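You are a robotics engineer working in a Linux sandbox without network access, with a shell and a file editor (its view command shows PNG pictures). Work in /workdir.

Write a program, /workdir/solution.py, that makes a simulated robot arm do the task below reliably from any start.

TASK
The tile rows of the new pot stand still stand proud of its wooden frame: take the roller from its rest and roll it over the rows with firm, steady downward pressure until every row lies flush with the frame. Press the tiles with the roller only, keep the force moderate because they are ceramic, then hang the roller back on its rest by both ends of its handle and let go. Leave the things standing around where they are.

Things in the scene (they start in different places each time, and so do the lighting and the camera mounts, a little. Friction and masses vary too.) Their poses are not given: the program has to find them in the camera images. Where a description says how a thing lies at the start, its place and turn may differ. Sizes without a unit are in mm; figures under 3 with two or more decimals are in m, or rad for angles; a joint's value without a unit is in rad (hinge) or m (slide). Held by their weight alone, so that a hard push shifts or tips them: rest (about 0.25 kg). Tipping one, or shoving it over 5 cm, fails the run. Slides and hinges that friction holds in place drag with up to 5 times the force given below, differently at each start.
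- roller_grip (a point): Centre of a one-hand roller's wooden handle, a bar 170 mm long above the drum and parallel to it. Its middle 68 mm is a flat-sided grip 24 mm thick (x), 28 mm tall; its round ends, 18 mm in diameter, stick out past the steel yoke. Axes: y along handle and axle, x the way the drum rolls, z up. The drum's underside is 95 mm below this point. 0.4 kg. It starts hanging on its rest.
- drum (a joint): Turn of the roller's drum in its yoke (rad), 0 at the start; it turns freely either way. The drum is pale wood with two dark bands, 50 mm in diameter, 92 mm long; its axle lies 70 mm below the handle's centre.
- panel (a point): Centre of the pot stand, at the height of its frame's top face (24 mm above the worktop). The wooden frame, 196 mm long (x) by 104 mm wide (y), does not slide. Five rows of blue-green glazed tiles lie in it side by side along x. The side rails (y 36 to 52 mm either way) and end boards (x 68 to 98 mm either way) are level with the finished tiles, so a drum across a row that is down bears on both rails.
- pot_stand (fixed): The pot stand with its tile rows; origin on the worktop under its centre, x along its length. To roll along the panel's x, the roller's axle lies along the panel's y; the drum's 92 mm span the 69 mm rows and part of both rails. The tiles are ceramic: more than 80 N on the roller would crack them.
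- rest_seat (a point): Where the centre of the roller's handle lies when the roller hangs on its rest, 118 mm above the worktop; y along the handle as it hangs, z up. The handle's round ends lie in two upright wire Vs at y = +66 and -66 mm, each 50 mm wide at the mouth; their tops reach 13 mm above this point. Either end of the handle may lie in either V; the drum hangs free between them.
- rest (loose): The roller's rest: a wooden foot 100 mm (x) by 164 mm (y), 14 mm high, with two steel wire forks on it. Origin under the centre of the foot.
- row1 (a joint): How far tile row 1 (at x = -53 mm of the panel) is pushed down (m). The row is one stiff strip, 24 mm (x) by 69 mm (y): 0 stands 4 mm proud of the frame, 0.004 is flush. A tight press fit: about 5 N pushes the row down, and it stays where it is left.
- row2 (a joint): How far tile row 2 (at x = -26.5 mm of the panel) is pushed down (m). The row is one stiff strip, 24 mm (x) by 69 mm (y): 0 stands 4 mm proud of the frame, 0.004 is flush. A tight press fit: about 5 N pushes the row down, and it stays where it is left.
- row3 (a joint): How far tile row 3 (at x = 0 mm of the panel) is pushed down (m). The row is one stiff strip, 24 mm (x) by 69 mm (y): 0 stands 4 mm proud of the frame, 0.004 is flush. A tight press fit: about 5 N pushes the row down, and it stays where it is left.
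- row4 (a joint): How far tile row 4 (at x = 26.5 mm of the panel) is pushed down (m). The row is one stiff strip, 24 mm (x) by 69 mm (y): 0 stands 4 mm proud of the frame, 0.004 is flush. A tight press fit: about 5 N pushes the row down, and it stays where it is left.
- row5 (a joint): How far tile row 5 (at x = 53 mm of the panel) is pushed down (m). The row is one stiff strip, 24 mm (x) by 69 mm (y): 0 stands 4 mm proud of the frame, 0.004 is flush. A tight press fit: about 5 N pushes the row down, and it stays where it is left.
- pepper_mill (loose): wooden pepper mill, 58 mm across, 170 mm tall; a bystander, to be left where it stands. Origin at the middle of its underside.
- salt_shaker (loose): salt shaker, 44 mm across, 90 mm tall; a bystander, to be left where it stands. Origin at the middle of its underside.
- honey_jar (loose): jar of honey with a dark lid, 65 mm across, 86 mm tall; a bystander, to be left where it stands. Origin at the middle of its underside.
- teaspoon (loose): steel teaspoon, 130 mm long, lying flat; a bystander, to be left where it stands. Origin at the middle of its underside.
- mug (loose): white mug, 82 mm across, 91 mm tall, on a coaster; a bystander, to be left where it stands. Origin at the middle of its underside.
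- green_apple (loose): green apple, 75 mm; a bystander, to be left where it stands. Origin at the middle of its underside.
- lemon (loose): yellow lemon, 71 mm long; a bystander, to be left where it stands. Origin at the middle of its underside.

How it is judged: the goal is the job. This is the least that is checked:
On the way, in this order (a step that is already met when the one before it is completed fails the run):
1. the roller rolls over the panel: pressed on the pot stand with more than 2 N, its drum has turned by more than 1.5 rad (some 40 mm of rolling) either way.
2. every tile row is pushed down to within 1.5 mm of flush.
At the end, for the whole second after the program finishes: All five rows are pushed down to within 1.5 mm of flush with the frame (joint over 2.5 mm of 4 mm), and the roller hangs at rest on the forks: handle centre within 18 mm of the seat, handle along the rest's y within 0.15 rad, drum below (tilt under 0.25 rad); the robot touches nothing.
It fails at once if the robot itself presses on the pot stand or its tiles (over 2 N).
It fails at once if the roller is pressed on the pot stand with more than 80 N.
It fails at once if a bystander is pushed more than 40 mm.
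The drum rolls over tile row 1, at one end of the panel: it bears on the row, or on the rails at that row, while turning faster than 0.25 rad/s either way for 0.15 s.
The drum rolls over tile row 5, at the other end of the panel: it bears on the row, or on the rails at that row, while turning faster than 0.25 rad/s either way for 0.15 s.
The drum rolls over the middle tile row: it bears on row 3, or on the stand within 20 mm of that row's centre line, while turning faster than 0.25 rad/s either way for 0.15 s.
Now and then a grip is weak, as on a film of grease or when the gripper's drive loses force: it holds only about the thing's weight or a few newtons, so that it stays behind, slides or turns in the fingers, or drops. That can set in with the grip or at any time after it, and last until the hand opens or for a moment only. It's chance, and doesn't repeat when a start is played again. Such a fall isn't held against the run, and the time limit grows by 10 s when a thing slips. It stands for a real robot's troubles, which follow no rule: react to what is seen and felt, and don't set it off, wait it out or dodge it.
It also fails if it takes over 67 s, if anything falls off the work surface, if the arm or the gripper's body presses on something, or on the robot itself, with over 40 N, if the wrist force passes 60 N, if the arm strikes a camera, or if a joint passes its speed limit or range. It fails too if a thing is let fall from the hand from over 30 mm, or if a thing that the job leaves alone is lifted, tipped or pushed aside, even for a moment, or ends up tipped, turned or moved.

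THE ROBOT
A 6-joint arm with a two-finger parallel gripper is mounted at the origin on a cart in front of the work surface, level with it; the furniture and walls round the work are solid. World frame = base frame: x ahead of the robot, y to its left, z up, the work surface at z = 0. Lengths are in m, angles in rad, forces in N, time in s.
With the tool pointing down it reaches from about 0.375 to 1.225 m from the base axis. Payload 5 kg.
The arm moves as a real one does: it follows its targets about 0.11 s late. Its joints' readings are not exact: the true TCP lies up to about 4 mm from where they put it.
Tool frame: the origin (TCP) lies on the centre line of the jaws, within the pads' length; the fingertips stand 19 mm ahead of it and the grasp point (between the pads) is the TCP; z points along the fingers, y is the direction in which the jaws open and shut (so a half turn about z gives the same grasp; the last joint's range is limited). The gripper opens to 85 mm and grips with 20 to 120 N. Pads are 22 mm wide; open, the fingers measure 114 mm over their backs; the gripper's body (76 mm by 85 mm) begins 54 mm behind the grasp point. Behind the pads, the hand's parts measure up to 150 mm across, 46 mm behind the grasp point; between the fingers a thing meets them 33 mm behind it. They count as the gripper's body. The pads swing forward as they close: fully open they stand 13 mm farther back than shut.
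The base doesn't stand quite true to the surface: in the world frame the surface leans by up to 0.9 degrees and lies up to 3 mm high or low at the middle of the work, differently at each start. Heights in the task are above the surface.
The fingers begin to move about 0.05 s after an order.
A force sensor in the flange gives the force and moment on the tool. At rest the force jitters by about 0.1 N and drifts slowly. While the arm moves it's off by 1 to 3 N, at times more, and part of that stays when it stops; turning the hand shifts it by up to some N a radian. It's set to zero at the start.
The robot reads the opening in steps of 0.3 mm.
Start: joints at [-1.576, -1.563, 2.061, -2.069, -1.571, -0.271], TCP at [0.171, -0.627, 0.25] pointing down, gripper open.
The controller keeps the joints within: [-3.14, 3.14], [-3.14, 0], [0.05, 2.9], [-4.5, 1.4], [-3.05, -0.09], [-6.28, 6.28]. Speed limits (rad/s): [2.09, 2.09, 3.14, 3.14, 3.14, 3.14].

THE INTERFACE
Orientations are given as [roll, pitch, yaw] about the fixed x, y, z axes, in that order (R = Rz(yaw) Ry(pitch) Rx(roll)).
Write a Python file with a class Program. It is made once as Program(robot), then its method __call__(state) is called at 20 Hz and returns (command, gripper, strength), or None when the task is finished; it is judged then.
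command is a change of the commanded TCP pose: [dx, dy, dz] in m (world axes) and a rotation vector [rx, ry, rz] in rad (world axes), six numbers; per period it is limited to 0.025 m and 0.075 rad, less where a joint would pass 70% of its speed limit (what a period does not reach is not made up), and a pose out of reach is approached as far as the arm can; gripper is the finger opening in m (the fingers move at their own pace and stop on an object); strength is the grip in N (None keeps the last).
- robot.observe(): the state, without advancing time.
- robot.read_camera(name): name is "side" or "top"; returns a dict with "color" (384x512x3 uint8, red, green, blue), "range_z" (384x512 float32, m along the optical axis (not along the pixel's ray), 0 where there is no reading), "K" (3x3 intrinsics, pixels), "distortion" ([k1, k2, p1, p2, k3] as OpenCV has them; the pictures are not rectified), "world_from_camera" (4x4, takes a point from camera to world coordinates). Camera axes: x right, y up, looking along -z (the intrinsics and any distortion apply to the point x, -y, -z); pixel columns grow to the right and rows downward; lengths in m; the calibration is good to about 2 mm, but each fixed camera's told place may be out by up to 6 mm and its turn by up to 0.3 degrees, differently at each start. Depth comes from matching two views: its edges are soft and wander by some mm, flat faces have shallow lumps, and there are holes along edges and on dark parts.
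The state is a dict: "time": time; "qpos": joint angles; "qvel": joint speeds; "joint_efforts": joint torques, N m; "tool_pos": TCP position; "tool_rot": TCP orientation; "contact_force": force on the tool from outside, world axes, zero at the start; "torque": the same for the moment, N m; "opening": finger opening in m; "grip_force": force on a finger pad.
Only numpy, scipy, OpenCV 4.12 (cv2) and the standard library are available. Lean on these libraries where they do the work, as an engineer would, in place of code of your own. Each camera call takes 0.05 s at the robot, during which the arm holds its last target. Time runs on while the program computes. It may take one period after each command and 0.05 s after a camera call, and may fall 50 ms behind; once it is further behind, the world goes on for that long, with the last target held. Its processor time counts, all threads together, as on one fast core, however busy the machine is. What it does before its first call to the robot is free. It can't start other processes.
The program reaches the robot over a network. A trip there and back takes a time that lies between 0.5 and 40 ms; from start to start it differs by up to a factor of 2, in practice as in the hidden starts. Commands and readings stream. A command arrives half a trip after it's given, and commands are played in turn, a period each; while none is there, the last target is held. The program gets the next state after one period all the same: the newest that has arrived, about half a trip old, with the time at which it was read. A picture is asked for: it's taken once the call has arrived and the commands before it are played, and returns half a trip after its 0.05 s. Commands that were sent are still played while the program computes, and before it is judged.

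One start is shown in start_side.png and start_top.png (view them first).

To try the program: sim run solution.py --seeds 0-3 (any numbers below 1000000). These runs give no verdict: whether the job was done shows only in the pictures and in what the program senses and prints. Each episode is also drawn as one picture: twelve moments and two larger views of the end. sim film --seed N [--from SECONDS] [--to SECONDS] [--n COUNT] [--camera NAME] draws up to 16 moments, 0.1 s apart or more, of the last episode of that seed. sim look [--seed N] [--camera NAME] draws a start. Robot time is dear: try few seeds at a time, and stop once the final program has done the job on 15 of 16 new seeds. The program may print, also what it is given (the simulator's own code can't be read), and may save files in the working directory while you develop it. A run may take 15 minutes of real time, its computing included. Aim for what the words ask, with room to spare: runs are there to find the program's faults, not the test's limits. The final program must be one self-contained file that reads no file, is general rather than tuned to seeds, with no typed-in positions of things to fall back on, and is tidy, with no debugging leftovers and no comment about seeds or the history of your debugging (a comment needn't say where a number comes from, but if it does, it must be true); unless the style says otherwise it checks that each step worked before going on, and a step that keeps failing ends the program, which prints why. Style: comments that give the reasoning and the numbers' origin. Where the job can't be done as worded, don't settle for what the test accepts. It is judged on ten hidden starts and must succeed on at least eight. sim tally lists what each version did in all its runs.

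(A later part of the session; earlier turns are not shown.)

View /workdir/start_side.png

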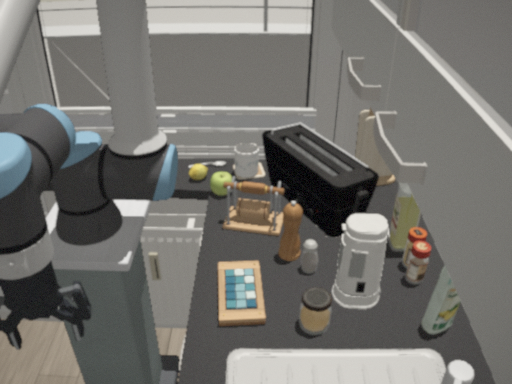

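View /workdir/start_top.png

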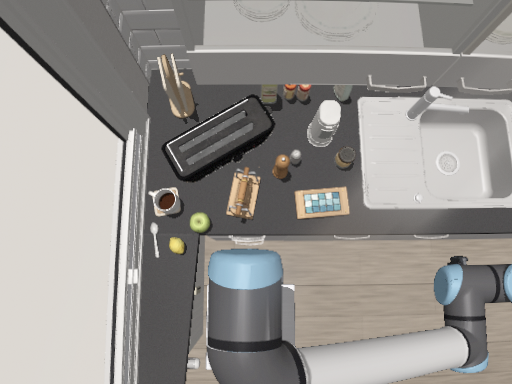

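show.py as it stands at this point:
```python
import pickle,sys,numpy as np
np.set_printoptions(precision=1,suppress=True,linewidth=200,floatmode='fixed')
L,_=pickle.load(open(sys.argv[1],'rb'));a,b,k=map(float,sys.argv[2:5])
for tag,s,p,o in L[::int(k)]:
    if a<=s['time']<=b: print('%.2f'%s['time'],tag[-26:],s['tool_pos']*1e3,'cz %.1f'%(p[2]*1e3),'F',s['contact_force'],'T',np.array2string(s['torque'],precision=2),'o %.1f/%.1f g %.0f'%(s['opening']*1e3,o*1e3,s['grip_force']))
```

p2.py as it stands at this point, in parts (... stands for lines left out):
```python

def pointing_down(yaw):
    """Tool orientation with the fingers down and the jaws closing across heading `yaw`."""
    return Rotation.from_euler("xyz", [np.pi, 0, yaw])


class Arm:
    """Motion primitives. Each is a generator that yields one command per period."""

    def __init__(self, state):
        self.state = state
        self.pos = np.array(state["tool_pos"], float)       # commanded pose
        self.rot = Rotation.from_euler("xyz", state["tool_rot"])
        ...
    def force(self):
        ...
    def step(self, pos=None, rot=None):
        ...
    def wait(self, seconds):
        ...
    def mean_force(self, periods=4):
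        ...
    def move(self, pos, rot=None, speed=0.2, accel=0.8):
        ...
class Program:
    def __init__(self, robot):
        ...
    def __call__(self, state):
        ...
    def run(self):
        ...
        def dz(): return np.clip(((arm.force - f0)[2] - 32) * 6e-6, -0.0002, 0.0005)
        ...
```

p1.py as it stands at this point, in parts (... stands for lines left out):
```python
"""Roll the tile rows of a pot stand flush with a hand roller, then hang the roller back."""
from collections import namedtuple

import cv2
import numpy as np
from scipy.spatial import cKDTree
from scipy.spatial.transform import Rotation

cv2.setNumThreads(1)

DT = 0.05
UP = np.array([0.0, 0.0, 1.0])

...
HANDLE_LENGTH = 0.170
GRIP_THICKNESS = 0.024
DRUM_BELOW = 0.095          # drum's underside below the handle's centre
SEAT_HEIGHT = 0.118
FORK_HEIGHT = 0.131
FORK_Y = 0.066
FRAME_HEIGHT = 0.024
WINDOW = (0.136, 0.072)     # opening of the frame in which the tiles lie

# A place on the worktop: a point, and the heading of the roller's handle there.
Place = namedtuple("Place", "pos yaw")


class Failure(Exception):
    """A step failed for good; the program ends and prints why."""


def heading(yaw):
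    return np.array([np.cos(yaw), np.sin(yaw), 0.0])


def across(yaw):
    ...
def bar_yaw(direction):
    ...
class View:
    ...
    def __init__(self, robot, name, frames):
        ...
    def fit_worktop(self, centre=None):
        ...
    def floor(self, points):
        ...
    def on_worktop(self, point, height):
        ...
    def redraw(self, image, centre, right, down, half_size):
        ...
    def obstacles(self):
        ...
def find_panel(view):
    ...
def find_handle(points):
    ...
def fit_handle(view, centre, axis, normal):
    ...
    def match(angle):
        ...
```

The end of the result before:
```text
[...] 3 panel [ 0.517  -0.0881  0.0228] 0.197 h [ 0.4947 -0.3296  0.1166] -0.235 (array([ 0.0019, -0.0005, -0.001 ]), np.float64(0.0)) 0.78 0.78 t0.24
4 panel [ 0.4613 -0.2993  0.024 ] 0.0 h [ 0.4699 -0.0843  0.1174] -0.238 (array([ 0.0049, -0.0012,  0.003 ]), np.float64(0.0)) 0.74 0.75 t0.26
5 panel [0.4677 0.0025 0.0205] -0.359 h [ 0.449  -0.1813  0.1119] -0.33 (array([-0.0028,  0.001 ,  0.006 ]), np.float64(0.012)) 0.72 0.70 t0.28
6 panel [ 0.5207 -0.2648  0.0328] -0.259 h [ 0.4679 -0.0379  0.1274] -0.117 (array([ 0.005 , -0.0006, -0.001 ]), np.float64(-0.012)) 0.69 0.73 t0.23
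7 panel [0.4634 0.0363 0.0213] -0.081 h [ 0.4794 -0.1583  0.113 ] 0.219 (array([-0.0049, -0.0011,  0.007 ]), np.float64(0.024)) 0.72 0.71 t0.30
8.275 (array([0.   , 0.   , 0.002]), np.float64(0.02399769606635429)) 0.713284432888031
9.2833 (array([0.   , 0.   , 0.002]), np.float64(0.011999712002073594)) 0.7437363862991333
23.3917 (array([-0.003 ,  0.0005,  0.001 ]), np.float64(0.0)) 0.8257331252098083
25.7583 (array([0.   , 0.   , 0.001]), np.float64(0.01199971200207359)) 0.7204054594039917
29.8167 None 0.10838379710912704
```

```bash
cd /workdir; cat > p2.py <<'E'


# ---------------------------------------------------------------- planning

# Boxes round the carried roller and the hand: half length along the handle, half width,
# and the underside's height over the handle's centre.
CARRIED_BOXES = np.array([[0.054, 0.025, -DRUM_BELOW],      # drum and yoke
                          [0.085, 0.012, -0.009],           # handle
                          [0.020, 0.030, -0.022],           # fingers
                          [0.025, 0.065, 0.020],            # finger links
                          [0.045, 0.045, 0.050]])           # gripper's body


def clearance(obstacles, place):
    """Least distance from the carried roller and the hand to obstacles, each solid below its top."""
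    offset = obstacles - place.pos
    gaps = np.stack([np.abs(offset @ heading(place.yaw)), np.abs(offset @ across(place.yaw)),
                     -offset[:, 2]], axis=1)[:, None] - CARRIED_BOXES * [1, 1, -1]
    return np.linalg.norm(np.maximum(gaps, 0), axis=2).min()


def plan_carry(obstacles, seat, start, goal):
    """Waypoints from `start` to `goal`: the shortest and lowest route that keeps clear.

    Low is better because a roller that slips then has little way to fall. The drum passes
    between the forks only square to the rest, hence the corner points beside the seat.
    """
    low, high = np.minimum(start.pos, goal.pos) - 0.2, np.maximum(start.pos, goal.pos) + 0.2
    obstacles = obstacles[((obstacles > low) & (obstacles < high))[:, :2].all(axis=1)]
    wanted = min(0.018, min(clearance(obstacles, p) for p in (start, goal)) - 0.002)
    level = max(start.pos[2], goal.pos[2])
    toward = np.sign(((start.pos + goal.pos) / 2 - seat.pos) @ across(seat.yaw))
    corners = [[]] + [[Place(seat.pos + toward * out * across(seat.yaw) - back * heading(seat.yaw), seat.yaw)]
                      for out, back in ((0.06, 0), (0.08, 0), (0.08, 0.04), (0.12, 0.04))]
    best, best_gap = None, -1.0
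    for rise in (0.0, 0.03, 0.06, 0.09, 0.13):
        for corner in corners:
            route = [Place(np.r_[p.pos[:2], level + rise], p.yaw) for p in [start] + corner + [goal]]
            gap = np.inf
            for a, b in zip(route, route[1:]):
                for share in np.linspace(0, 1, 2 + int(np.linalg.norm(b.pos - a.pos) / 0.012)):
                    if gap > best_gap:
                        gap = min(gap, clearance(obstacles, Place(a.pos + share * (b.pos - a.pos),
                                                                  a.yaw + share * (b.yaw - a.yaw))))
            if gap >= wanted:
                return route + [goal]
            if gap > best_gap:
                best, best_gap = route + [goal], gap
    if best_gap < 0.003:
        raise Failure("no clear way between the rest and the panel")
    return best


# ---------------------------------------------------------------- motion

def pointing_down(yaw, tilt=0.0):
    """Tool orientation, fingers down and jaws closing across `yaw`; `tilt` raises its +x end."""
    return Rotation.from_euler("xyz", [np.pi, -tilt, yaw])


class Arm:
    """Motion primitives. Each is a generator that yields one command per period."""

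    def __init__(self, state):
        self.state = state
        self.pos = np.array(state["tool_pos"], float)       # commanded pose
        self.rot = Rotation.from_euler("xyz", state["tool_rot"])
        self.opening, self.strength = 0.085, SOFT_GRIP
        self.holding = False

    @property
    def force(self):
        return np.asarray(self.state["contact_force"], float)

    def step(self, pos=None, rot=None):
        pos = self.pos if pos is None else np.array(pos, float)
        rot = self.rot if rot is None else rot
        command = np.r_[pos - self.pos, (rot * self.rot.inv()).as_rotvec()]
        self.pos, self.rot = pos, rot
        yield command, self.opening, self.strength
        if self.holding and self.state["opening"] < GRIP_THICKNESS / 2:
            raise Dropped

    def wait(self, seconds):
        for _ in range(round(seconds / DT)):
            yield from self.step()

    def average(self, key, periods=3):
        readings = []
        for _ in range(periods):
            yield from self.step()
            readings.append(self.state[key])
        return np.mean(readings, axis=0)

    def move(self, pos, rot=None, speed=0.25, accel=0.8):
        """A straight move with a cosine speed profile; a radian of turn counts as 0.25 m."""
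        start, start_rot = self.pos, self.rot
        turn = np.zeros(3) if rot is None else (rot * start_rot.inv()).as_rotvec()
        length = max(np.linalg.norm(pos - start), 0.25 * np.linalg.norm(turn))
        seconds = max(np.pi / 2 * length / speed, np.pi * np.sqrt(length / (2 * accel)))
        steps = int(np.ceil(seconds / DT)) if length > 1e-5 else 0
        for i in range(1, steps + 1):
            share = (1 - np.cos(np.pi * i / steps)) / 2
            yield from self.step(start + share * (pos - start),
                                 Rotation.from_rotvec(share * turn) * start_rot)

    def touch_down(self, depth):
        """Sink until something takes the roller's weight; returns the hanging force, or None.

        The arm is about 24 N/mm stiff and 0.15 s late, so 7 mm/s overshoots by 25 N at most;
        stepping back to the measured height takes most of that away.
        """
        yield from self.wait(0.15)
        free = (yield from self.average("contact_force"))[2]
        bottom = self.pos[2] - depth
        while self.pos[2] > bottom:
            yield from self.step(self.pos - 0.007 * DT * UP)
            if self.force[2] - free > 2.5:
                yield from self.step(np.r_[self.pos[:2], self.state["tool_pos"][2]])
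                return free
        return None

    def grip(self):
        """Close firmly; True if the pads bear on something as thick as the handle."""
        self.opening, self.strength = 0.0, FIRM_GRIP
        yield from self.wait(0.35)
        self.holding = (abs(self.state["opening"] - GRIP_THICKNESS) < 0.004
                        and self.state["grip_force"] > FIRM_GRIP / 2)
        return self.holding

    def open(self, opening):
        self.holding = False
        self.opening = opening


# ---------------------------------------------------------------- the job

class Program:
    """Positions are in the robot's own frame; `top_bias` and `side_bias` take a camera's
    positions there. They are found by touch, as the cameras may be a centimetre out."""

    def __init__(self, robot):
        self.robot = robot
        self.arm = None
        self.script = self.run()
        self.flush = False
        self.hold = CENTRED

    def __call__(self, state):
        if self.arm is None:
            self.arm = Arm(state)
        self.arm.state = state
        return next(self.script, None)

    def say(self, text):
        print(f"{self.arm.state['time']:5.1f} s: {text}")

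    def run(self):
        try:
            self.survey()
            for _ in range(ATTEMPTS):
                try:
                    yield from self.take_roller()
                    if not self.flush:
                        yield from self.roll_flush()
                    yield from self.hang_roller()
                except Dropped:
                    self.say("the roller has left the fingers")
                yield from self.withdraw()
                if not self.roller_hangs():
                    yield from self.recover_roller()
                if self.flush:
                    self.say("done: the rows are flush and the roller hangs on its rest")
                    return
            raise Failure("the roller keeps slipping from the fingers")
        except Failure as failure:
            self.say(f"giving up: {failure}")

    def recover_roller(self):
        View(self.robot, "side", 2)
        yield from self.arm.move(self.home[0], self.home[1], 0.4)
        View(self.robot, "top", 4), View(self.robot, "side", 4)
        raise Failure("dropped")

    # ---- looking

    def survey(self):
        """Find the panel, the hanging roller and everything that stands round them."""
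        self.home = self.arm.pos, self.arm.rot
        top, side = View(self.robot, "top", 5), View(self.robot, "side", 4)
        top.fit_worktop()
        level = np.abs(top.height - SEAT_HEIGHT - 0.007) < 0.025
        found = find_handle(top.points[top.handle_colored & top.valid & level])
        if found is None:
            raise Failure("the roller's handle is not in view")
        middle = (found[0] + find_panel(top).pos) / 2
        top.fit_worktop(middle)
        side.fit_worktop(middle)
        panel = find_panel(top)
        found = fit_handle(top, top.on_worktop(found[0], SEAT_HEIGHT), heading(bar_yaw(found[1])), UP)
        if found is None:
            raise Failure("what was taken for the handle does not have its outline")
        centre, yaw = found[0], bar_yaw(found[1])

        # The cameras' errors are independent, so their mean is the best guess before touching.
        self.top_bias = UP * (side.floor(centre) - top.floor(centre)) / 2
        seen = fit_handle(side, centre, heading(yaw), across(yaw))
        if seen is not None:
            self.top_bias += heading(yaw) * ((seen[0] - centre) @ heading(yaw)) / 2
        self.seat = Place(centre + self.top_bias, yaw)
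        self.panel = Place(panel.pos + self.top_bias, panel.yaw)
        self.slope = np.r_[top.plane[:2] + side.plane[:2], 0] / 2
        self.side_bias = None

        # One point per 5 mm cell is enough. The rest is left out: its thin forks are
        # seen badly, and are put in from their known size instead.
        points = top.obstacles()
        local = (points - centre) @ np.c_[heading(yaw), across(yaw)]
        points = points[(np.abs(local) > [0.095, 0.055]).any(axis=1)] + self.top_bias
        points = points[np.argsort(-points[:, 2])]
        self.clutter = points[np.unique(np.round(points[:, :2] / 0.005), axis=0, return_index=True)[1]]
        self.say(f"roller at {self.seat.pos.round(3)}, panel at {self.panel.pos.round(3)}")

    def obstacles(self):
        pos, yaw = self.seat
        forks = [pos + end * FORK_Y * heading(yaw) + x * across(yaw) + (FORK_HEIGHT - SEAT_HEIGHT) * UP
                 for end in (-1, 1) for x in np.linspace(-0.04, 0.04, 9)]
        return np.vstack([self.clutter, forks])

    def see_handle(self, place):
        """How the handle lies relative to `place`, by the side camera, or None if it isn't there."""
        guess = place.pos if self.side_bias is None else place.pos - self.side_bias
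        v = View(self.robot, "side", 2)
        seen = fit_handle(v, guess, heading(place.yaw), across(place.yaw))
        if seen is None:
            print('   none', v.score)
            return None
        print('   seen', self.arm.state['time'], seen[0] - guess, seen[1][2].round(3), round(v.score, 2))
        offset = seen[0] - guess
        return Hold(offset @ heading(place.yaw), offset[2], np.arcsin(seen[1][2]))

    def roller_hangs(self):
        lie = self.see_handle(self.seat)
        return lie is not None and abs(lie.along) < 0.014 and abs(lie.up) < 0.006 and abs(lie.tilt) < 0.08

    def check_hold(self, place):
        """Measure the roller, which should be at `place`; True if it has not moved in the fingers."""
        yield from self.arm.wait(0.15)
        lie = self.see_handle(place)
        if lie is None:
            if self.arm.state["grip_force"] < 1:
                raise Dropped
            return True     # hidden from the camera, but the pads still bear on it
        if abs(lie.along) < 0.006 and abs(lie.up) < 0.004 and abs(lie.tilt) < 0.06:
            return self.arm.state["grip_force"] > FIRM_GRIP / 2
        self.say(f"the roller has moved in the fingers: {np.round(lie, 3)}")
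        tool = self.arm.rot.inv().apply(place.pos + lie.along * heading(place.yaw) + lie.up * UP - self.arm.pos)
        self.hold = Hold(tool[0], -tool[2], self.hold.tilt + lie.tilt)
        return False

    # ---- handling

    def bring(self, place, **pace):
        """Move so that the handle lies level at `place`, however it sits in the fingers."""
        rot = pointing_down(place.yaw, -np.clip(self.hold.tilt, -0.35, 0.35))
        yield from self.arm.move(place.pos - rot.apply([self.hold.along, 0, -self.hold.up]), rot, **pace)

    def close_centred(self, yaw):
        """Close slowly, stepping aside whenever one pad meets the handle first.

        A push of under 3 N tips the rest. The pads are 0.3 m from the sensor, which makes its
        moment the finer signal: 0.15 N m is half a newton.
        """
        arm = self.arm
        for _ in range(3):
            yield from arm.wait(0.2)
            zero = yield from arm.average("torque")
            push = 0.0
            while abs(push) < 0.15 and arm.opening > GRIP_THICKNESS - 0.003:
                arm.opening -= 0.001
                yield from arm.step()
                push = (arm.state["torque"] - zero) @ heading(yaw)
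            gap = arm.state["opening"] - GRIP_THICKNESS
            print('   touch', round(push, 2), round(gap, 4))
            if abs(push) < 0.15 or gap < 0.003:
                break
            arm.opening = arm.state["opening"] + 0.001
            yield from arm.move(arm.pos + np.sign(push) * gap / 2 * across(yaw))
            arm.opening = GRIP_THICKNESS + gap / 2 + 0.002
        return (yield from arm.grip())

    def take_roller(self):
        """Grasp the hanging roller and lift it just off its seat, again if it does not follow."""
        arm = self.arm
        arm.open(APPROACH_OPENING)
        arm.strength, self.hold = SOFT_GRIP, CENTRED
        if np.linalg.norm((arm.pos - self.seat.pos)[:2]) > 0.02:
            yield from arm.move(np.r_[arm.pos[:2], TRAVEL_HEIGHT])
            yield from arm.move(np.r_[self.seat.pos[:2], TRAVEL_HEIGHT], pointing_down(self.seat.yaw),
                                speed=0.45, accel=1.2)
        for _ in range(ATTEMPTS):
            lie = CENTRED if self.side_bias is None else self.see_handle(self.seat) or CENTRED
            yield from self.bring(Place(self.seat.pos + lie.along * heading(self.seat.yaw), self.seat.yaw))
            before = arm.pos
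            if (yield from self.close_centred(self.seat.yaw)):
                self.adopt_touch(arm.pos - before)
                if (yield from self.check_hold((yield from self.lift(self.seat)))):
                    return
                yield from arm.touch_down(TEST_LIFT + 0.004)
            self.say("the grip is not good; gripping again")
            arm.open(APPROACH_OPENING)
            arm.strength, self.hold = SOFT_GRIP, CENTRED
            yield from arm.wait(0.4)
            arm.opening = 0.042
        raise Failure("cannot get a firm grip on the roller")

    def adopt_touch(self, shift):
        """The pads have found the handle: correct the seat, and the first time the cameras too."""
        self.seat = Place(self.seat.pos + shift, self.seat.yaw)
        if self.side_bias is None:
            self.top_bias = self.top_bias + shift
            self.panel = Place(self.panel.pos + shift, self.panel.yaw)
            self.clutter = self.clutter + shift
            lie = self.see_handle(self.seat) or Hold(0, 0, 0)
            self.side_bias = -(lie.along * heading(self.seat.yaw) + lie.up * UP)

    def roller_place(self, yaw):
        return Place(self.arm.pos + self.arm.rot.apply([self.hold.along, 0, -self.hold.up]), yaw)

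    def lift(self, place):
        """Lift by less than the pads' length, so that a roller that stays behind is still between them."""
        yield from self.arm.move(self.arm.pos + TEST_LIFT * UP)
        return self.roller_place(place.yaw)

    def carry(self, yaw, goal):
        start = self.roller_place(yaw)
        start = Place(np.r_[start.pos[:2], goal.pos[2]], yaw)
        route = plan_carry(self.obstacles(), self.seat, start, goal)
        print('   route', [(p.pos.round(3)) for p in route])
        for place in route:
            yield from self.bring(place)

    def hang_roller(self):
        arm = self.arm
        above = Place(self.seat.pos + CARRY_LIFT * UP, self.seat.yaw)
        if np.linalg.norm((arm.pos - self.seat.pos)[:2]) > 0.03:
            yield from self.carry(self.panel.yaw, above)
        yield from self.bring(above)
        for place in (above, Place(self.seat.pos + 0.012 * UP, self.seat.yaw)):
            yield from self.bring(place, speed=0.08)
            if not (yield from self.check_hold(place)):
                yield from self.bring(place, speed=0.08)
        if (yield from arm.touch_down(0.022)) is None:
            raise Failure("the forks do not take the roller's weight")
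        print('   hang', self.roller_place(0).pos - self.seat.pos)
        yield from arm.wait(0.1)

    def withdraw(self):
        arm = self.arm
        arm.open(0.046)
        yield from arm.wait(0.4)
        yield from arm.move(arm.pos + 0.07 * UP)
        yield from arm.wait(0.15)

    # ---- rolling

    def on_panel(self, x, lift=0.0):
        """Where the handle is when the drum stands on the frame at `x` along the panel."""
        offset = x * across(self.panel.yaw)
        return Place(self.panel.pos + offset + (DRUM_BELOW + offset @ self.slope + lift) * UP, self.panel.yaw)

    def roll_flush(self):
        """Roll to and fro, end board to end board, until a pass finds the rows level with them."""
        arm = self.arm
        home = STROKE * np.sign((self.seat.pos - self.panel.pos) @ across(self.panel.yaw))
        above = self.on_panel(home, CARRY_LIFT)
        yield from self.carry(self.seat.yaw, above)
        yield from self.check_hold(above)
        yield from self.bring(self.on_panel(home, 0.009), speed=0.1)
        self.free = yield from arm.touch_down(0.030)
        if self.free is None:
            raise Failure("the drum does not meet the panel")
        print('   touch', self.roller_place(0).pos - self.on_panel(home).pos)
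        if self.hold != CENTRED or self.roller_place(0).pos[2] - self.on_panel(home).pos[2] > 0.006:
            yield from self.regrip()

        force, slips, rounds = PRESS_FORCE, 0, 0
        while not self.flush:
            try:
                yield from self.press(force)
                yield from self.stroke(-home, force)
                proud = standing_proud((yield from self.stroke(home, force)))
            except Slipped:
                slips += 1
                if slips > ATTEMPTS:
                    raise Failure("the roller keeps sliding in the fingers when pressed") from None
                self.say("the roller slides in the fingers")
                yield from self.regrip()
                continue
            self.say(f"rolled with {force:.0f} N; the highest row stands {1000 * proud:.1f} mm proud")
            self.flush = proud < FLUSH
            rounds += 1
            if not self.flush and rounds == 3:
                self.say("the rows do not go down; putting the roller back")
                yield from self.leave_panel()
                yield from self.hang_roller()
                yield from self.withdraw()
                raise Failure("the rows still stand proud after three rounds")
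            force += 4
        yield from self.leave_panel()

    def panel_x(self):
        return (self.roller_place(0).pos - self.panel.pos) @ across(self.panel.yaw)

    def force_step(self, force):
        """Height change for one period: a fifth of the error, at the arm's 24 N/mm."""
        return np.clip((self.arm.force[2] - self.free - force) * 0.2 / 24000, -0.00025, 0.001) * UP

    def press(self, force):
        """Build up the force. It takes 1.5 mm, or 3 mm on a row's edge; more means sliding."""
        arm = self.arm
        bottom = arm.pos[2] - 0.005
        while arm.force[2] - self.free < 0.85 * force:
            if arm.pos[2] < bottom:
                raise Slipped
            yield from arm.step(arm.pos + self.force_step(force))

    def stroke(self, end, force):
        """Roll to `end` under steady force; returns the measured heights along the panel."""
        arm = self.arm
        direction = across(self.panel.yaw) + (across(self.panel.yaw) @ self.slope) * UP
        profile, speed, light, dwell = [], 0.0, 0, 4
        while dwell:
            left = end - self.panel_x()
            dwell -= abs(left) < 1e-4
            speed = min(speed + 0.2 * DT, ROLL_SPEED, np.sqrt(0.3 * abs(left)))
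            advance = np.clip(left, -speed * DT, speed * DT)
            yield from arm.step(arm.pos + advance * direction + self.force_step(force))
            light = light + 1 if arm.force[2] - self.free < force / 2 else 0
            if light > 4 or arm.state["grip_force"] < FIRM_GRIP / 3:
                raise Slipped
            tool = arm.state["tool_pos"]
            profile.append(((tool - self.panel.pos) @ across(self.panel.yaw), tool[2]))
        return np.array(profile)

    def regrip(self):
        """Renew the grip with the drum standing on the panel.

        The jaws open only so far that the handle, 24 by 28 mm, cannot topple between them.
        """
        arm = self.arm
        self.say("gripping again on the panel")
        for _ in range(ATTEMPTS):
            place = self.on_panel(np.clip(self.panel_x(), -STROKE, STROKE))
            arm.open(REGRIP_OPENING)
            self.hold = CENTRED
            yield from arm.wait(0.15)
            yield from self.bring(place)
            yield from arm.wait(0.1)
            if (yield from arm.grip()):
                return
            if arm.state["opening"] < GRIP_THICKNESS / 2:
                raise Dropped
        raise Failure("cannot get a firm grip on the roller")

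    def leave_panel(self):
        for _ in range(ATTEMPTS):
            if (yield from self.check_hold((yield from self.lift(self.panel)))):
                return
            yield from self.arm.touch_down(TEST_LIFT + 0.006)
            yield from self.regrip()
        raise Failure("the roller does not come up from the panel")


def standing_proud(profile):
    """Greatest height of the drum's path over the line joining the two end boards."""
    x, z = profile.T
    ends = (x < x.min() + 0.003) | (x > x.max() - 0.003)
    return (z - np.polyval(np.polyfit(x[ends], z[ends], 1), x)).max()
E
python3 - <<'E'
s=open('p1.py').read()
s=s.replace('''

class Failure(''','''# Where the handle lies relative to a reference: along itself, upward, and its tilt (rad).
Hold = namedtuple("Hold", "along up tilt")

CENTRED = Hold(0.0, 0.003, 0.0)     # the pads reach a little below the handle's centre
SOFT_GRIP, FIRM_GRIP = 20.0, 100.0
APPROACH_OPENING = 0.054    # 15 mm each side of the grip, for the cameras' and the arm's errors
REGRIP_OPENING = 0.031
TRAVEL_HEIGHT = 0.25        # of the empty hand: over the pepper mill, the wrist under the cabinets
TEST_LIFT = 0.014
CARRY_LIFT = 0.038          # the handle's ends pass 16 mm over the forks' tops
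PRESS_FORCE = 34.0          # a row needs up to 5 x 5 N; the wrist takes 60 N and the tiles 80 N
ROLL_SPEED = 0.045
STROKE = 0.076              # puts the drum on the end boards, which span 68 to 98 mm
FLUSH = 0.0005
ATTEMPTS = 4


class Dropped(Exception):
    """The roller is no longer between the fingers."""


class Slipped(Exception):
    """The roller slides in the fingers while it is pressed on the panel."""


class Failure(''').replace("from scipy.spatial import cKDTree\n","")
open('p1.py','w').write(s)
E
cat p1.py p2.py wrap.py > dev.py; sim run dev.py --seeds 1-4
```

```text
seed 1: ran (31.45 s, 1.07 s of it while the program computed)
  peaks (forces smoothed over 0.04 s; joint_speed as a share of its limit): {'wrist_N': 33.5, 'joint_speed': 0.38}
  printed:
      0.0 s: roller at [ 0.553 -0.206  0.115], panel at [0.43  0.044 0.023]
       touch -0.42 0.0062
       touch 0.17 0.0002
       seen 6.8083 [ 0.004  -0.0002 -0.005 ] -0.012 0.81
       seen 7.4083 [-0.001   0.0001  0.    ] -0.012 0.82
       route [array([ 0.552, -0.209,  0.246]), array([ 0.452, -0.032,  0.246]), array([ 0.452, -0.032,  0.156])]
       seen 10.7417 [0.0038 0.0011 0.    ] -0.012 0.81
       touch [0.    0.    0.001]
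     21.4 s: rolled with 34 N; the highest row stands 0.0 mm proud
       seen 21.8167 [0.0038 0.0011 0.002 ] -0.036 0.76
       route [array([ 0.452, -0.032,  0.243]), array([ 0.552, -0.209,  0.243]), array([ 0.552, -0.209,  0.153])]
       seen 25.175 [ 0.001  -0.0001  0.    ] -0.012 0.82
       seen 26.1167 [-0.003   0.0002  0.    ] -0.012 0.81
       hang [0.     0.     0.0002]
       seen 29.875 [ 0.001  -0.0001  0.001 ] -0.024 0.79
     29.9 s: done: the rows are flush and the roller hangs on its rest
    data/r16479982.pkl
seed 2: ran (28.09 s, 0.69 s of it while the program computed)
  peaks (forces smoothed over 0.04 s; joint_speed as a share of its limit): {'wrist_N': 37.6, 'joint_speed': 0.42}
  printed:
      0.0 s: roller at [ 0.492 -0.071  0.12 ], panel at [ 0.462 -0.274  0.023]
       touch 0.4 0.0021
       seen 6.2417 [-0.0019  0.0006  0.001 ] 0.0 0.76
       seen 6.825 [-0.001   0.0003 -0.001 ] 0.0 0.78
       route [array([ 0.492, -0.071,  0.158]), array([ 0.469, -0.147,  0.158]), array([ 0.478, -0.2  ,  0.158]), array([ 0.478, -0.2  ,  0.158])]
       seen 8.9083 [-0.001   0.0002 -0.002 ] -0.012 0.82
       touch [0.     0.     0.0016]
     19.4 s: rolled with 34 N; the highest row stands 0.0 mm proud
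       seen 19.8 [-0.001   0.0002 -0.002 ] -0.012 0.81
       route [array([ 0.478, -0.2  ,  0.158]), array([ 0.469, -0.147,  0.158]), array([ 0.492, -0.071,  0.158]), array([ 0.492, -0.071,  0.158])]
       seen 21.9417 [ 0.001  -0.0003 -0.002 ] 0.012 0.81
       seen 22.8417 [-0.0019  0.0006 -0.001 ] 0.0 0.81
       hang [0.     0.     0.0004]
       seen 26.4917 [ 0.001  -0.0003  0.    ] 0.0 0.77
     26.5 s: done: the rows are flush and the roller hangs on its rest
    data/r16475774.pkl
seed 3: ran (29.96 s, 1.11 s of it while the program computed)
  peaks (forces smoothed over 0.04 s; joint_speed as a share of its limit): {'wrist_N': 35.83, 'joint_speed': 0.35}
  printed:
      0.0 s: roller at [ 0.496 -0.33   0.113], panel at [ 0.518 -0.088  0.019]
       touch 0.31 0.0141
       touch -0.35 0.0002
       seen 6.3417 [-0.0029  0.0007 -0.005 ] 0.024 0.78
       seen 7.0 [ 0.001  -0.0002  0.    ] 0.024 0.8
       route [array([ 0.497, -0.323,  0.153]), array([ 0.511, -0.265,  0.153]), array([ 0.535, -0.156,  0.153]), array([ 0.535, -0.156,  0.153])]
       seen 9.3 [ 0.0078  0.0016 -0.002 ] 0.0 0.73
      9.3 s: the roller has moved in the fingers: [ 0.008 -0.002  0.   ]
       touch [ 0.      0.     -0.0005]
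     11.9 s: gripping again on the panel
     20.8 s: rolled with 34 N; the highest row stands 0.0 mm proud
       seen 21.275 [ 0.     0.    -0.001] 0.024 0.66
       route [array([ 0.535, -0.156,  0.151]), array([ 0.511, -0.265,  0.151]), array([ 0.497, -0.323,  0.151]), array([ 0.497, -0.323,  0.151])]
       seen 23.55 [-0.0049  0.0012  0.001 ] 0.0 0.82
       seen 24.4833 [-0.0039  0.0009  0.001 ] 0.024 0.8
       hang [ 0.      0.     -0.0009]
       seen 28.3583 [-0.0058  0.0014  0.    ] 0.012 0.78
     28.4 s: done: the rows are flush and the roller hangs on its rest
    data/r16479312.pkl
seed 4: ran (32.86 s, 1.01 s of it while the program computed)
  peaks (forces smoothed over 0.04 s; joint_speed as a share of its limit): {'wrist_N': 34.83, 'joint_speed': 0.41}
  printed:
      0.0 s: roller at [ 0.472 -0.085  0.12 ], panel at [ 0.464 -0.3    0.026]
       touch 0.54 0.0081
       touch -0.18 0.0002
       seen 6.9667 [ 0.     0.    -0.003] 0.0 0.7
       seen 7.65 [ 0.     0.    -0.012] -0.024 0.75
      7.7 s: the roller has moved in the fingers: [ 0.    -0.012 -0.024]
      8.5 s: the grip is not good; gripping again
       seen 8.875 [-0.001   0.0002  0.    ] 0.0 0.67
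       touch -0.46 0.0002
       seen 11.5 [-0.001   0.0002 -0.001 ] 0.0 0.73
       route [array([ 0.472, -0.081,  0.159]), array([ 0.458, -0.14 ,  0.159]), array([ 0.465, -0.22 ,  0.159]), array([ 0.465, -0.22 ,  0.159])]
       seen 13.725 [ 0.002  0.    -0.001] 0.0 0.83
       touch [0.     0.     0.0006]
     24.1 s: rolled with 34 N; the highest row stands 0.0 mm proud
       seen 24.575 [ 0.001  0.    -0.002] 0.0 0.83
       route [array([ 0.465, -0.22 ,  0.158]), array([ 0.458, -0.14 ,  0.158]), array([ 0.473, -0.081,  0.158]), array([ 0.473, -0.081,  0.158])]
       seen 26.7417 [ 0.     0.    -0.001] 0.0 0.73
       seen 27.5917 [ 0.     0.    -0.001] 0.0 0.71
       hang [0.     0.     0.0002]
       seen 31.3 [ 0.0019 -0.0005  0.    ] 0.0 0.79
     31.3 s: done: the rows are flush and the roller hangs on its rest
    data/r16533255.pkl
seed 1 drawn, picture: /workdir/pics/film_13_1.png
seed 2 drawn, picture: /workdir/pics/film_13_2.png
seed 3 drawn, picture: /workdir/pics/film_13_3.png
seed 4 drawn, picture: /workdir/pics/film_13_4.png
4 run
```

```bash
cd /workdir; cat > t3.py <<'E'
from p1 import *
import p1,pickle,sys
class R:
    def __init__(s,d): s.d=d;s.i=0
    def read_camera(s,n): s.i+=1; return s.d[s.i%len(s.d)]
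np.set_printoptions(precision=4,suppress=True,linewidth=200)
rows=[]
for fn in sys.argv[1:]:
  L,S=pickle.load(open(fn,'rb'));row=[]
  for t in sorted({s[0] for s in S})[1:7]:
    st=[l[1] for l in L if l[1]['time']==t][0];y=st['tool_rot'][2];p=st['tool_pos']
    v=View(R([c for tt,n,c in S if tt==t and n=='side']),'side',2)
    f=fit_handle(v,p,heading(y),across(y));print(t,f and ((f[0]-p),f[1][2].round(3)),round(v.score,2))
    n=across(y);pd=((p-v.origin)@n)/(v.rays@n)
    m=np.dstack([v.handle_colored&~v.valid,v.handle_colored&v.valid&(abs(v.depth-pd)<.035),v.handle_colored&v.valid&(abs(v.depth-pd)>=.035)]).astype(np.float32)*255
    a=[v.redraw(x,p,heading(y),-UP,(110,45)) for x in (v.color[...,::-1].copy(),m)]
    row.append(cv2.resize(np.vstack(a).clip(0,255).astype(np.uint8),None,fx=1.5,fy=1.5))
  rows.append(np.hstack(row))
cv2.imwrite('a.png',np.vstack(rows))
E
OMP_NUM_THREADS=1 python3 t3.py data/r16479982.pkl data/r16475774.pkl data/r16479312.pkl data/r16533255.pkl; python3 show.py data/r16533255.pkl 6.4 9 1;python3 show.py data/r16479312.pkl 11.7 13.2 1
```

View /workdir/a.png

```text
6.8083 (array([ 0.004 , -0.0002, -0.002 ]), np.float64(-0.012)) 0.81
7.4083 (array([ 0.004 , -0.0002, -0.002 ]), np.float64(-0.012)) 0.82
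10.7417 (array([ 0.0086,  0.0025, -0.003 ]), np.float64(-0.012)) 0.81
21.8167 (array([0.0086, 0.0025, 0.    ]), np.float64(-0.036)) 0.76
25.175 (array([ 0.005 , -0.0003, -0.002 ]), np.float64(-0.012)) 0.82
26.1167 (array([ 0.002 , -0.0001, -0.003 ]), np.float64(-0.012)) 0.81
6.2417 (array([-0.0019,  0.0006,  0.004 ]), np.float64(0.0)) 0.76
6.825 (array([-0.0029,  0.0009,  0.003 ]), np.float64(0.0)) 0.78
8.9083 (array([-0.0029,  0.0006,  0.001 ]), np.float64(0.0)) 0.82
19.8 (array([-0.0029,  0.0006,  0.002 ]), np.float64(-0.012)) 0.81
21.9417 (array([-0.001 ,  0.0003,  0.003 ]), np.float64(0.012)) 0.81
22.8417 (array([-0.0029,  0.0009,  0.003 ]), np.float64(0.0)) 0.81
6.3417 (array([-0.0029,  0.0007, -0.002 ]), np.float64(0.024)) 0.78
7.0 (array([-0.0019,  0.0005, -0.002 ]), np.float64(0.012)) 0.81
9.3 (array([ 0.0049,  0.001 , -0.003 ]), np.float64(0.0)) 0.73
21.275 (array([-0.0029, -0.0006, -0.002 ]), np.float64(0.024)) 0.66
23.55 (array([-0.0068,  0.0016, -0.001 ]), np.float64(0.012)) 0.82
24.4833 (array([-0.0058,  0.0014, -0.001 ]), np.float64(0.024)) 0.8
6.9667 (array([ 0.   ,  0.   , -0.001]), np.float64(0.0)) 0.7
7.65 (array([ 0.   ,  0.   , -0.011]), np.float64(-0.024)) 0.75
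8.875 (array([-0.001 ,  0.0002, -0.013 ]), np.float64(0.0)) 0.67
11.5 (array([-0.001 ,  0.0002,  0.    ]), np.float64(0.0)) 0.73
13.725 (array([ 0.002, -0.   , -0.001]), np.float64(0.0)) 0.83
24.575 (array([ 0.001,  0.   , -0.001]), np.float64(0.0)) 0.83
6.42 take_roller/close_centred [472.7 -81.3 116.7] cz 116.7 F [ 5.1 -2.8 -0.1] T [-0.08 -0.14  0.05] o 28.3/26.0 g 0
6.47 take_roller/close_centred [472.7 -81.3 116.7] cz 116.7 F [ 5.0 -2.3 -0.1] T [-0.07 -0.14  0.06] o 27.2/25.0 g 0
6.52 take_roller/close_centred [472.7 -81.3 116.7] cz 116.7 F [ 5.0 -2.2 -0.1] T [-0.08 -0.13  0.05] o 26.1/24.0 g 0
6.57 take_roller/close_centred [472.7 -81.3 116.7] cz 116.7 F [ 4.9 -2.3 -0.0] T [-0.08 -0.13  0.05] o 25.3/23.0 g 0
6.62 er/close_centred/grip/wait [472.7 -81.3 116.7] cz 116.7 F [ 5.1 -2.6 -0.5] T [-0.25 -0.13  0.06] o 24.2/0.0 g 0
6.67 er/close_centred/grip/wait [472.7 -81.3 116.7] cz 116.7 F [ 4.6 -3.2  0.6] T [-0.26  0.01  0.09] o 23.7/0.0 g 29
6.72 er/close_centred/grip/wait [472.7 -81.3 116.7] cz 116.7 F [ 4.1 -3.1  2.0] T [-0.22  0.07  0.11] o 22.8/0.0 g 98
6.77 er/close_centred/grip/wait [472.7 -81.3 116.8] cz 116.7 F [ 4.5 -3.1  1.9] T [-0.21  0.03  0.10] o 22.8/0.0 g 98
6.82 er/close_centred/grip/wait [472.7 -81.3 116.8] cz 116.7 F [ 4.5 -3.1  1.3] T [-0.22  0.02  0.10] o 22.8/0.0 g 98
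6.87 er/close_centred/grip/wait [472.7 -81.3 116.8] cz 116.7 F [ 4.6 -3.3  1.8] T [-0.23  0.03  0.11] o 22.8/0.0 g 98
6.92 er/close_centred/grip/wait [472.7 -81.3 116.8] cz 116.7 F [ 4.3 -3.3  1.6] T [-0.23  0.02  0.11] o 22.8/0.0 g 98
6.97 take_roller/lift/move [472.7 -81.3 116.8] cz 117.6 F [ 4.4 -3.0  1.6] T [-0.23  0.03  0.10] o 22.8/0.0 g 98
7.25 take_roller/lift/move [472.7 -81.3 116.8] cz 120.2 F [ 4.6 -3.0  1.7] T [-0.24  0.01  0.10] o 22.8/0.0 g 98
7.30 take_roller/lift/move [472.7 -81.3 116.9] cz 123.7 F [ 6.2 -3.5 -1.1] T [-0.33 -0.27  0.09] o 22.8/0.0 g 98
7.35 take_roller/lift/move [472.5 -81.2 117.5] cz 127.2 F [ 5.3 -2.4 -4.7] T [-0.05 -0.11  0.04] o 22.8/0.0 g 98
7.40 take_roller/lift/move [472.3 -81.1 119.1] cz 129.7 F [ 5.1 -2.2 -4.7] T [-0.05 -0.09  0.05] o 22.8/0.0 g 98
7.45 take_roller/lift/move [472.3 -81.0 121.8] cz 130.7 F [ 4.5 -2.2 -4.7] T [-0.05 -0.10  0.04] o 22.8/0.0 g 98
7.50 ake_roller/check_hold/wait [472.4 -81.1 124.8] cz 130.7 F [ 4.4 -2.2 -3.6] T [-0.06 -0.12  0.05] o 23.4/0.0 g 46
7.55 ake_roller/check_hold/wait [472.5 -81.2 127.5] cz 130.7 F [ 5.2 -2.1 -2.2] T [-0.07 -0.15  0.04] o 23.7/0.0 g 37
7.60 ake_roller/check_hold/wait [472.6 -81.2 129.2] cz 130.7 F [ 5.3 -1.8 -1.9] T [-0.07 -0.15  0.04] o 23.7/0.0 g 29
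7.65 ake_roller/touch_down/wait [472.6 -81.2 130.0] cz 130.7 F [ 5.2 -1.5 -3.7] T [-0.01 -0.18  0.07] o 22.3/0.0 g 98
7.92 ake_roller/touch_down/wait [472.4 -81.1 130.4] cz 130.7 F [ 5.2 -2.2 -4.7] T [-0.05 -0.13  0.07] o 22.3/0.0 g 98
7.97 ake_roller/touch_down/wait [472.4 -81.1 130.4] cz 130.7 F [ 5.1 -1.9 -5.0] T [-0.05 -0.13  0.07] o 22.3/0.0 g 98
8.03 _roller/touch_down/average [472.4 -81.1 130.4] cz 130.7 F [ 4.9 -1.9 -4.5] T [-0.05 -0.13  0.04] o 22.3/0.0 g 98
8.07 _roller/touch_down/average [472.4 -81.1 130.4] cz 130.7 F [ 5.0 -2.1 -4.8] T [-0.05 -0.13  0.01] o 22.3/0.0 g 98
8.12 _roller/touch_down/average [472.4 -81.1 130.4] cz 130.7 F [ 5.1 -2.2 -4.3] T [-0.04 -0.13  0.03] o 22.3/0.0 g 98
8.18 take_roller/touch_down [472.4 -81.1 130.4] cz 130.3 F [ 4.6 -2.0 -4.7] T [-0.06 -0.13  0.07] o 22.3/0.0 g 98
8.22 take_roller/touch_down [472.4 -81.1 130.4] cz 130.0 F [ 5.2 -1.7 -4.5] T [-0.05 -0.14  0.07] o 22.3/0.0 g 98
8.28 take_roller/touch_down [472.4 -81.1 130.3] cz 129.6 F [ 5.3 -1.8 -4.6] T [-0.05 -0.13  0.05] o 22.3/0.0 g 98
8.32 take_roller/touch_down [472.4 -81.1 130.2] cz 129.3 F [ 5.0 -1.6 -4.1] T [-0.04 -0.14  0.01] o 22.3/0.0 g 98
8.38 take_roller/touch_down [472.5 -81.1 129.9] cz 128.9 F [ 5.2 -1.7 -3.5] T [-0.06 -0.22  0.06] o 22.3/0.0 g 99
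8.43 take_roller/touch_down [472.5 -81.2 129.6] cz 129.6 F [ 3.9 -1.5 -1.4] T [-0.00 -0.15  0.05] o 22.3/0.0 g 99
8.47 take_roller/wait [472.6 -81.2 129.4] cz 129.6 F [ 4.1 -1.0  0.1] T [ 0.06 -0.16  0.07] o 22.3/54.0 g 99
8.53 take_roller/wait [472.6 -81.2 129.3] cz 129.6 F [ 4.2 -1.2  0.1] T [ 0.08 -0.20  0.09] o 22.3/54.0 g 99
8.57 take_roller/wait [472.6 -81.2 129.4] cz 129.6 F [ 5.0 -1.9 -0.8] T [-0.07 -0.13  0.05] o 24.8/54.0 g 0
8.62 take_roller/wait [472.6 -81.2 129.5] cz 129.6 F [ 5.2 -1.9 -0.4] T [-0.06 -0.15  0.04] o 31.8/54.0 g 0
8.68 take_roller/wait [472.7 -81.2 129.6] cz 129.6 F [ 4.7 -2.1 -0.2] T [-0.06 -0.14  0.05] o 39.2/54.0 g 0
8.72 take_roller/wait [472.7 -81.3 129.6] cz 129.6 F [ 5.1 -2.0 -0.2] T [-0.07 -0.14  0.05] o 46.8/54.0 g 0
8.78 take_roller/wait [472.7 -81.2 129.6] cz 129.6 F [ 5.3 -2.0 -0.2] T [-0.07 -0.14  0.05] o 53.3/54.0 g 0
8.82 take_roller/wait [472.7 -81.3 129.6] cz 129.6 F [ 5.2 -2.2 -0.4] T [-0.06 -0.14  0.05] o 53.9/54.0 g 0
8.88 take_roller/bring/move [472.7 -81.3 129.6] cz 128.8 F [ 5.2 -2.4 -0.7] T [-0.06 -0.14  0.04] o 54.1/42.0 g 0
11.72 roll_flush/touch_down [ 526.5 -157.4  113.8] cz 112.8 F [-2.9 -0.0 -3.5] T [0.01 0.03 0.00] o 22.8/0.0 g 98
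11.78 roll_flush/touch_down [ 526.5 -157.4  113.5] cz 112.5 F [-3.0 -0.2 -3.8] T [ 0.00  0.03 -0.00] o 22.8/0.0 g 98
11.82 roll_flush/touch_down [ 526.5 -157.4  113.1] cz 113.1 F [-4.2  0.0 -0.3] T [ 0.05  0.28 -0.00] o 22.8/0.0 g 98
11.88 roll_flush/regrip/wait [ 526.7 -157.5  113.0] cz 113.1 F [-5.0 -0.4  5.3] T [-0.06  0.53  0.00] o 22.8/31.0 g 99
11.93 roll_flush/regrip/wait [ 526.8 -157.7  113.0] cz 113.1 F [-4.5 -0.4  3.7] T [-0.07  0.43 -0.00] o 22.8/31.0 g 99
11.97 roll_flush/regrip/wait [ 526.8 -157.6  113.0] cz 113.1 F [-3.4  0.1 -1.0] T [ 0.02  0.12 -0.01] o 25.3/31.0 g 0
12.03 ll_flush/regrip/bring/move [ 526.7 -157.5  113.0] cz 113.0 F [-3.2 -0.2 -0.2] T [-0.01  0.06 -0.01] o 30.7/31.0 g 0
12.07 ll_flush/regrip/bring/move [ 526.7 -157.5  113.1] cz 112.6 F [-2.9 -0.3 -0.4] T [-0.00  0.06 -0.01] o 31.0/31.0 g 0
12.12 ll_flush/regrip/bring/move [ 526.9 -157.4  113.1] cz 112.1 F [-3.5 -0.1 -0.2] T [-0.01  0.09  0.00] o 31.0/31.0 g 0
12.18 ll_flush/regrip/bring/move [ 527.5 -157.3  113.0] cz 111.7 F [-3.2 -0.1  0.4] T [-0.01  0.11  0.00] o 31.0/31.0 g 0
12.22 ll_flush/regrip/bring/move [ 528.8 -157.1  112.7] cz 111.6 F [-4.0 -0.2  0.3] T [-0.01  0.11 -0.00] o 31.0/31.0 g 0
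12.28 roll_flush/regrip/wait [ 530.7 -156.7  112.4] cz 111.6 F [-3.4 -0.1  0.3] T [-0.00  0.05 -0.00] o 31.0/31.0 g 0
12.32 roll_flush/regrip/wait [ 532.4 -156.4  112.0] cz 111.6 F [-2.6 -0.2 -0.3] T [ 0.00  0.01 -0.01] o 31.0/31.0 g 0
12.38 oll_flush/regrip/grip/wait [ 533.6 -156.2  111.8] cz 111.6 F [-3.4 -0.0 -0.2] T [ 0.00 -0.00 -0.00] o 31.0/0.0 g 0
12.43 oll_flush/regrip/grip/wait [ 534.2 -156.0  111.7] cz 111.6 F [-3.2 -0.6 -0.2] T [0.03 0.07 0.00] o 31.0/0.0 g 0
12.47 oll_flush/regrip/grip/wait [ 534.4 -156.0  111.6] cz 111.6 F [-3.5 -0.2 -0.3] T [ 0.07  0.05 -0.00] o 28.6/0.0 g 0
12.53 oll_flush/regrip/grip/wait [ 534.6 -156.0  111.7] cz 111.6 F [-6.1 -0.8  7.3] T [-0.01  0.85 -0.01] o 22.8/0.0 g 97
12.57 oll_flush/regrip/grip/wait [ 534.7 -156.1  111.8] cz 111.6 F [-4.0 -0.3  3.6] T [-0.09  0.31 -0.00] o 22.8/0.0 g 98
12.62 oll_flush/regrip/grip/wait [ 534.7 -156.1  111.8] cz 111.6 F [-4.5 -0.9  3.2] T [-0.11  0.34  0.00] o 22.8/0.0 g 98
12.68 oll_flush/regrip/grip/wait [ 534.7 -156.1  111.8] cz 111.6 F [-4.1 -0.3  3.1] T [-0.11  0.35  0.00] o 22.8/0.0 g 98
12.72 roll_flush/press [ 534.7 -156.1  111.8] cz 111.4 F [-4.3 -0.4  3.1] T [-0.12  0.35  0.01] o 22.8/0.0 g 98
12.78 roll_flush/press [ 534.7 -156.1  111.8] cz 111.2 F [-4.0 -0.4  3.2] T [-0.12  0.36  0.00] o 22.8/0.0 g 98
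12.82 roll_flush/press [ 534.7 -156.1  111.8] cz 110.9 F [-4.6 -0.2  4.9] T [-0.04  0.50  0.00] o 22.8/0.0 g 98
12.88 roll_flush/press [ 534.8 -156.1  111.7] cz 110.8 F [-6.0 -0.2  7.9] T [-0.12  0.87  0.00] o 22.8/0.0 g 98
12.93 roll_flush/press [ 534.8 -156.3  111.7] cz 110.6 F [-7.0 -0.7 10.9] T [-0.20  1.17 -0.00] o 22.8/0.0 g 98
12.97 roll_flush/press [ 535.0 -156.4  111.6] cz 110.5 F [-7.3 -0.5 13.7] T [-0.21  1.34 -0.02] o 22.8/0.0 g 98
13.03 roll_flush/press [ 535.1 -156.5  111.6] cz 110.3 F [-7.7 -0.7 16.3] T [-0.25  1.53 -0.01] o 22.8/0.0 g 99
13.07 roll_flush/press [ 535.2 -156.6  111.6] cz 110.2 F [-9.0 -1.1 18.2] T [-0.29  1.69 -0.01] o 22.8/0.0 g 99
13.12 roll_flush/press [ 535.3 -156.6  111.5] cz 110.2 F [-9.5 -1.1 20.4] T [-0.32  1.82 -0.02] o 22.8/0.0 g 99
13.18 roll_flush/press [ 535.3 -156.7  111.5] cz 110.1 F [-9.2 -0.8 21.9] T [-0.34  1.94 -0.02] o 22.8/0.0 g 99
```

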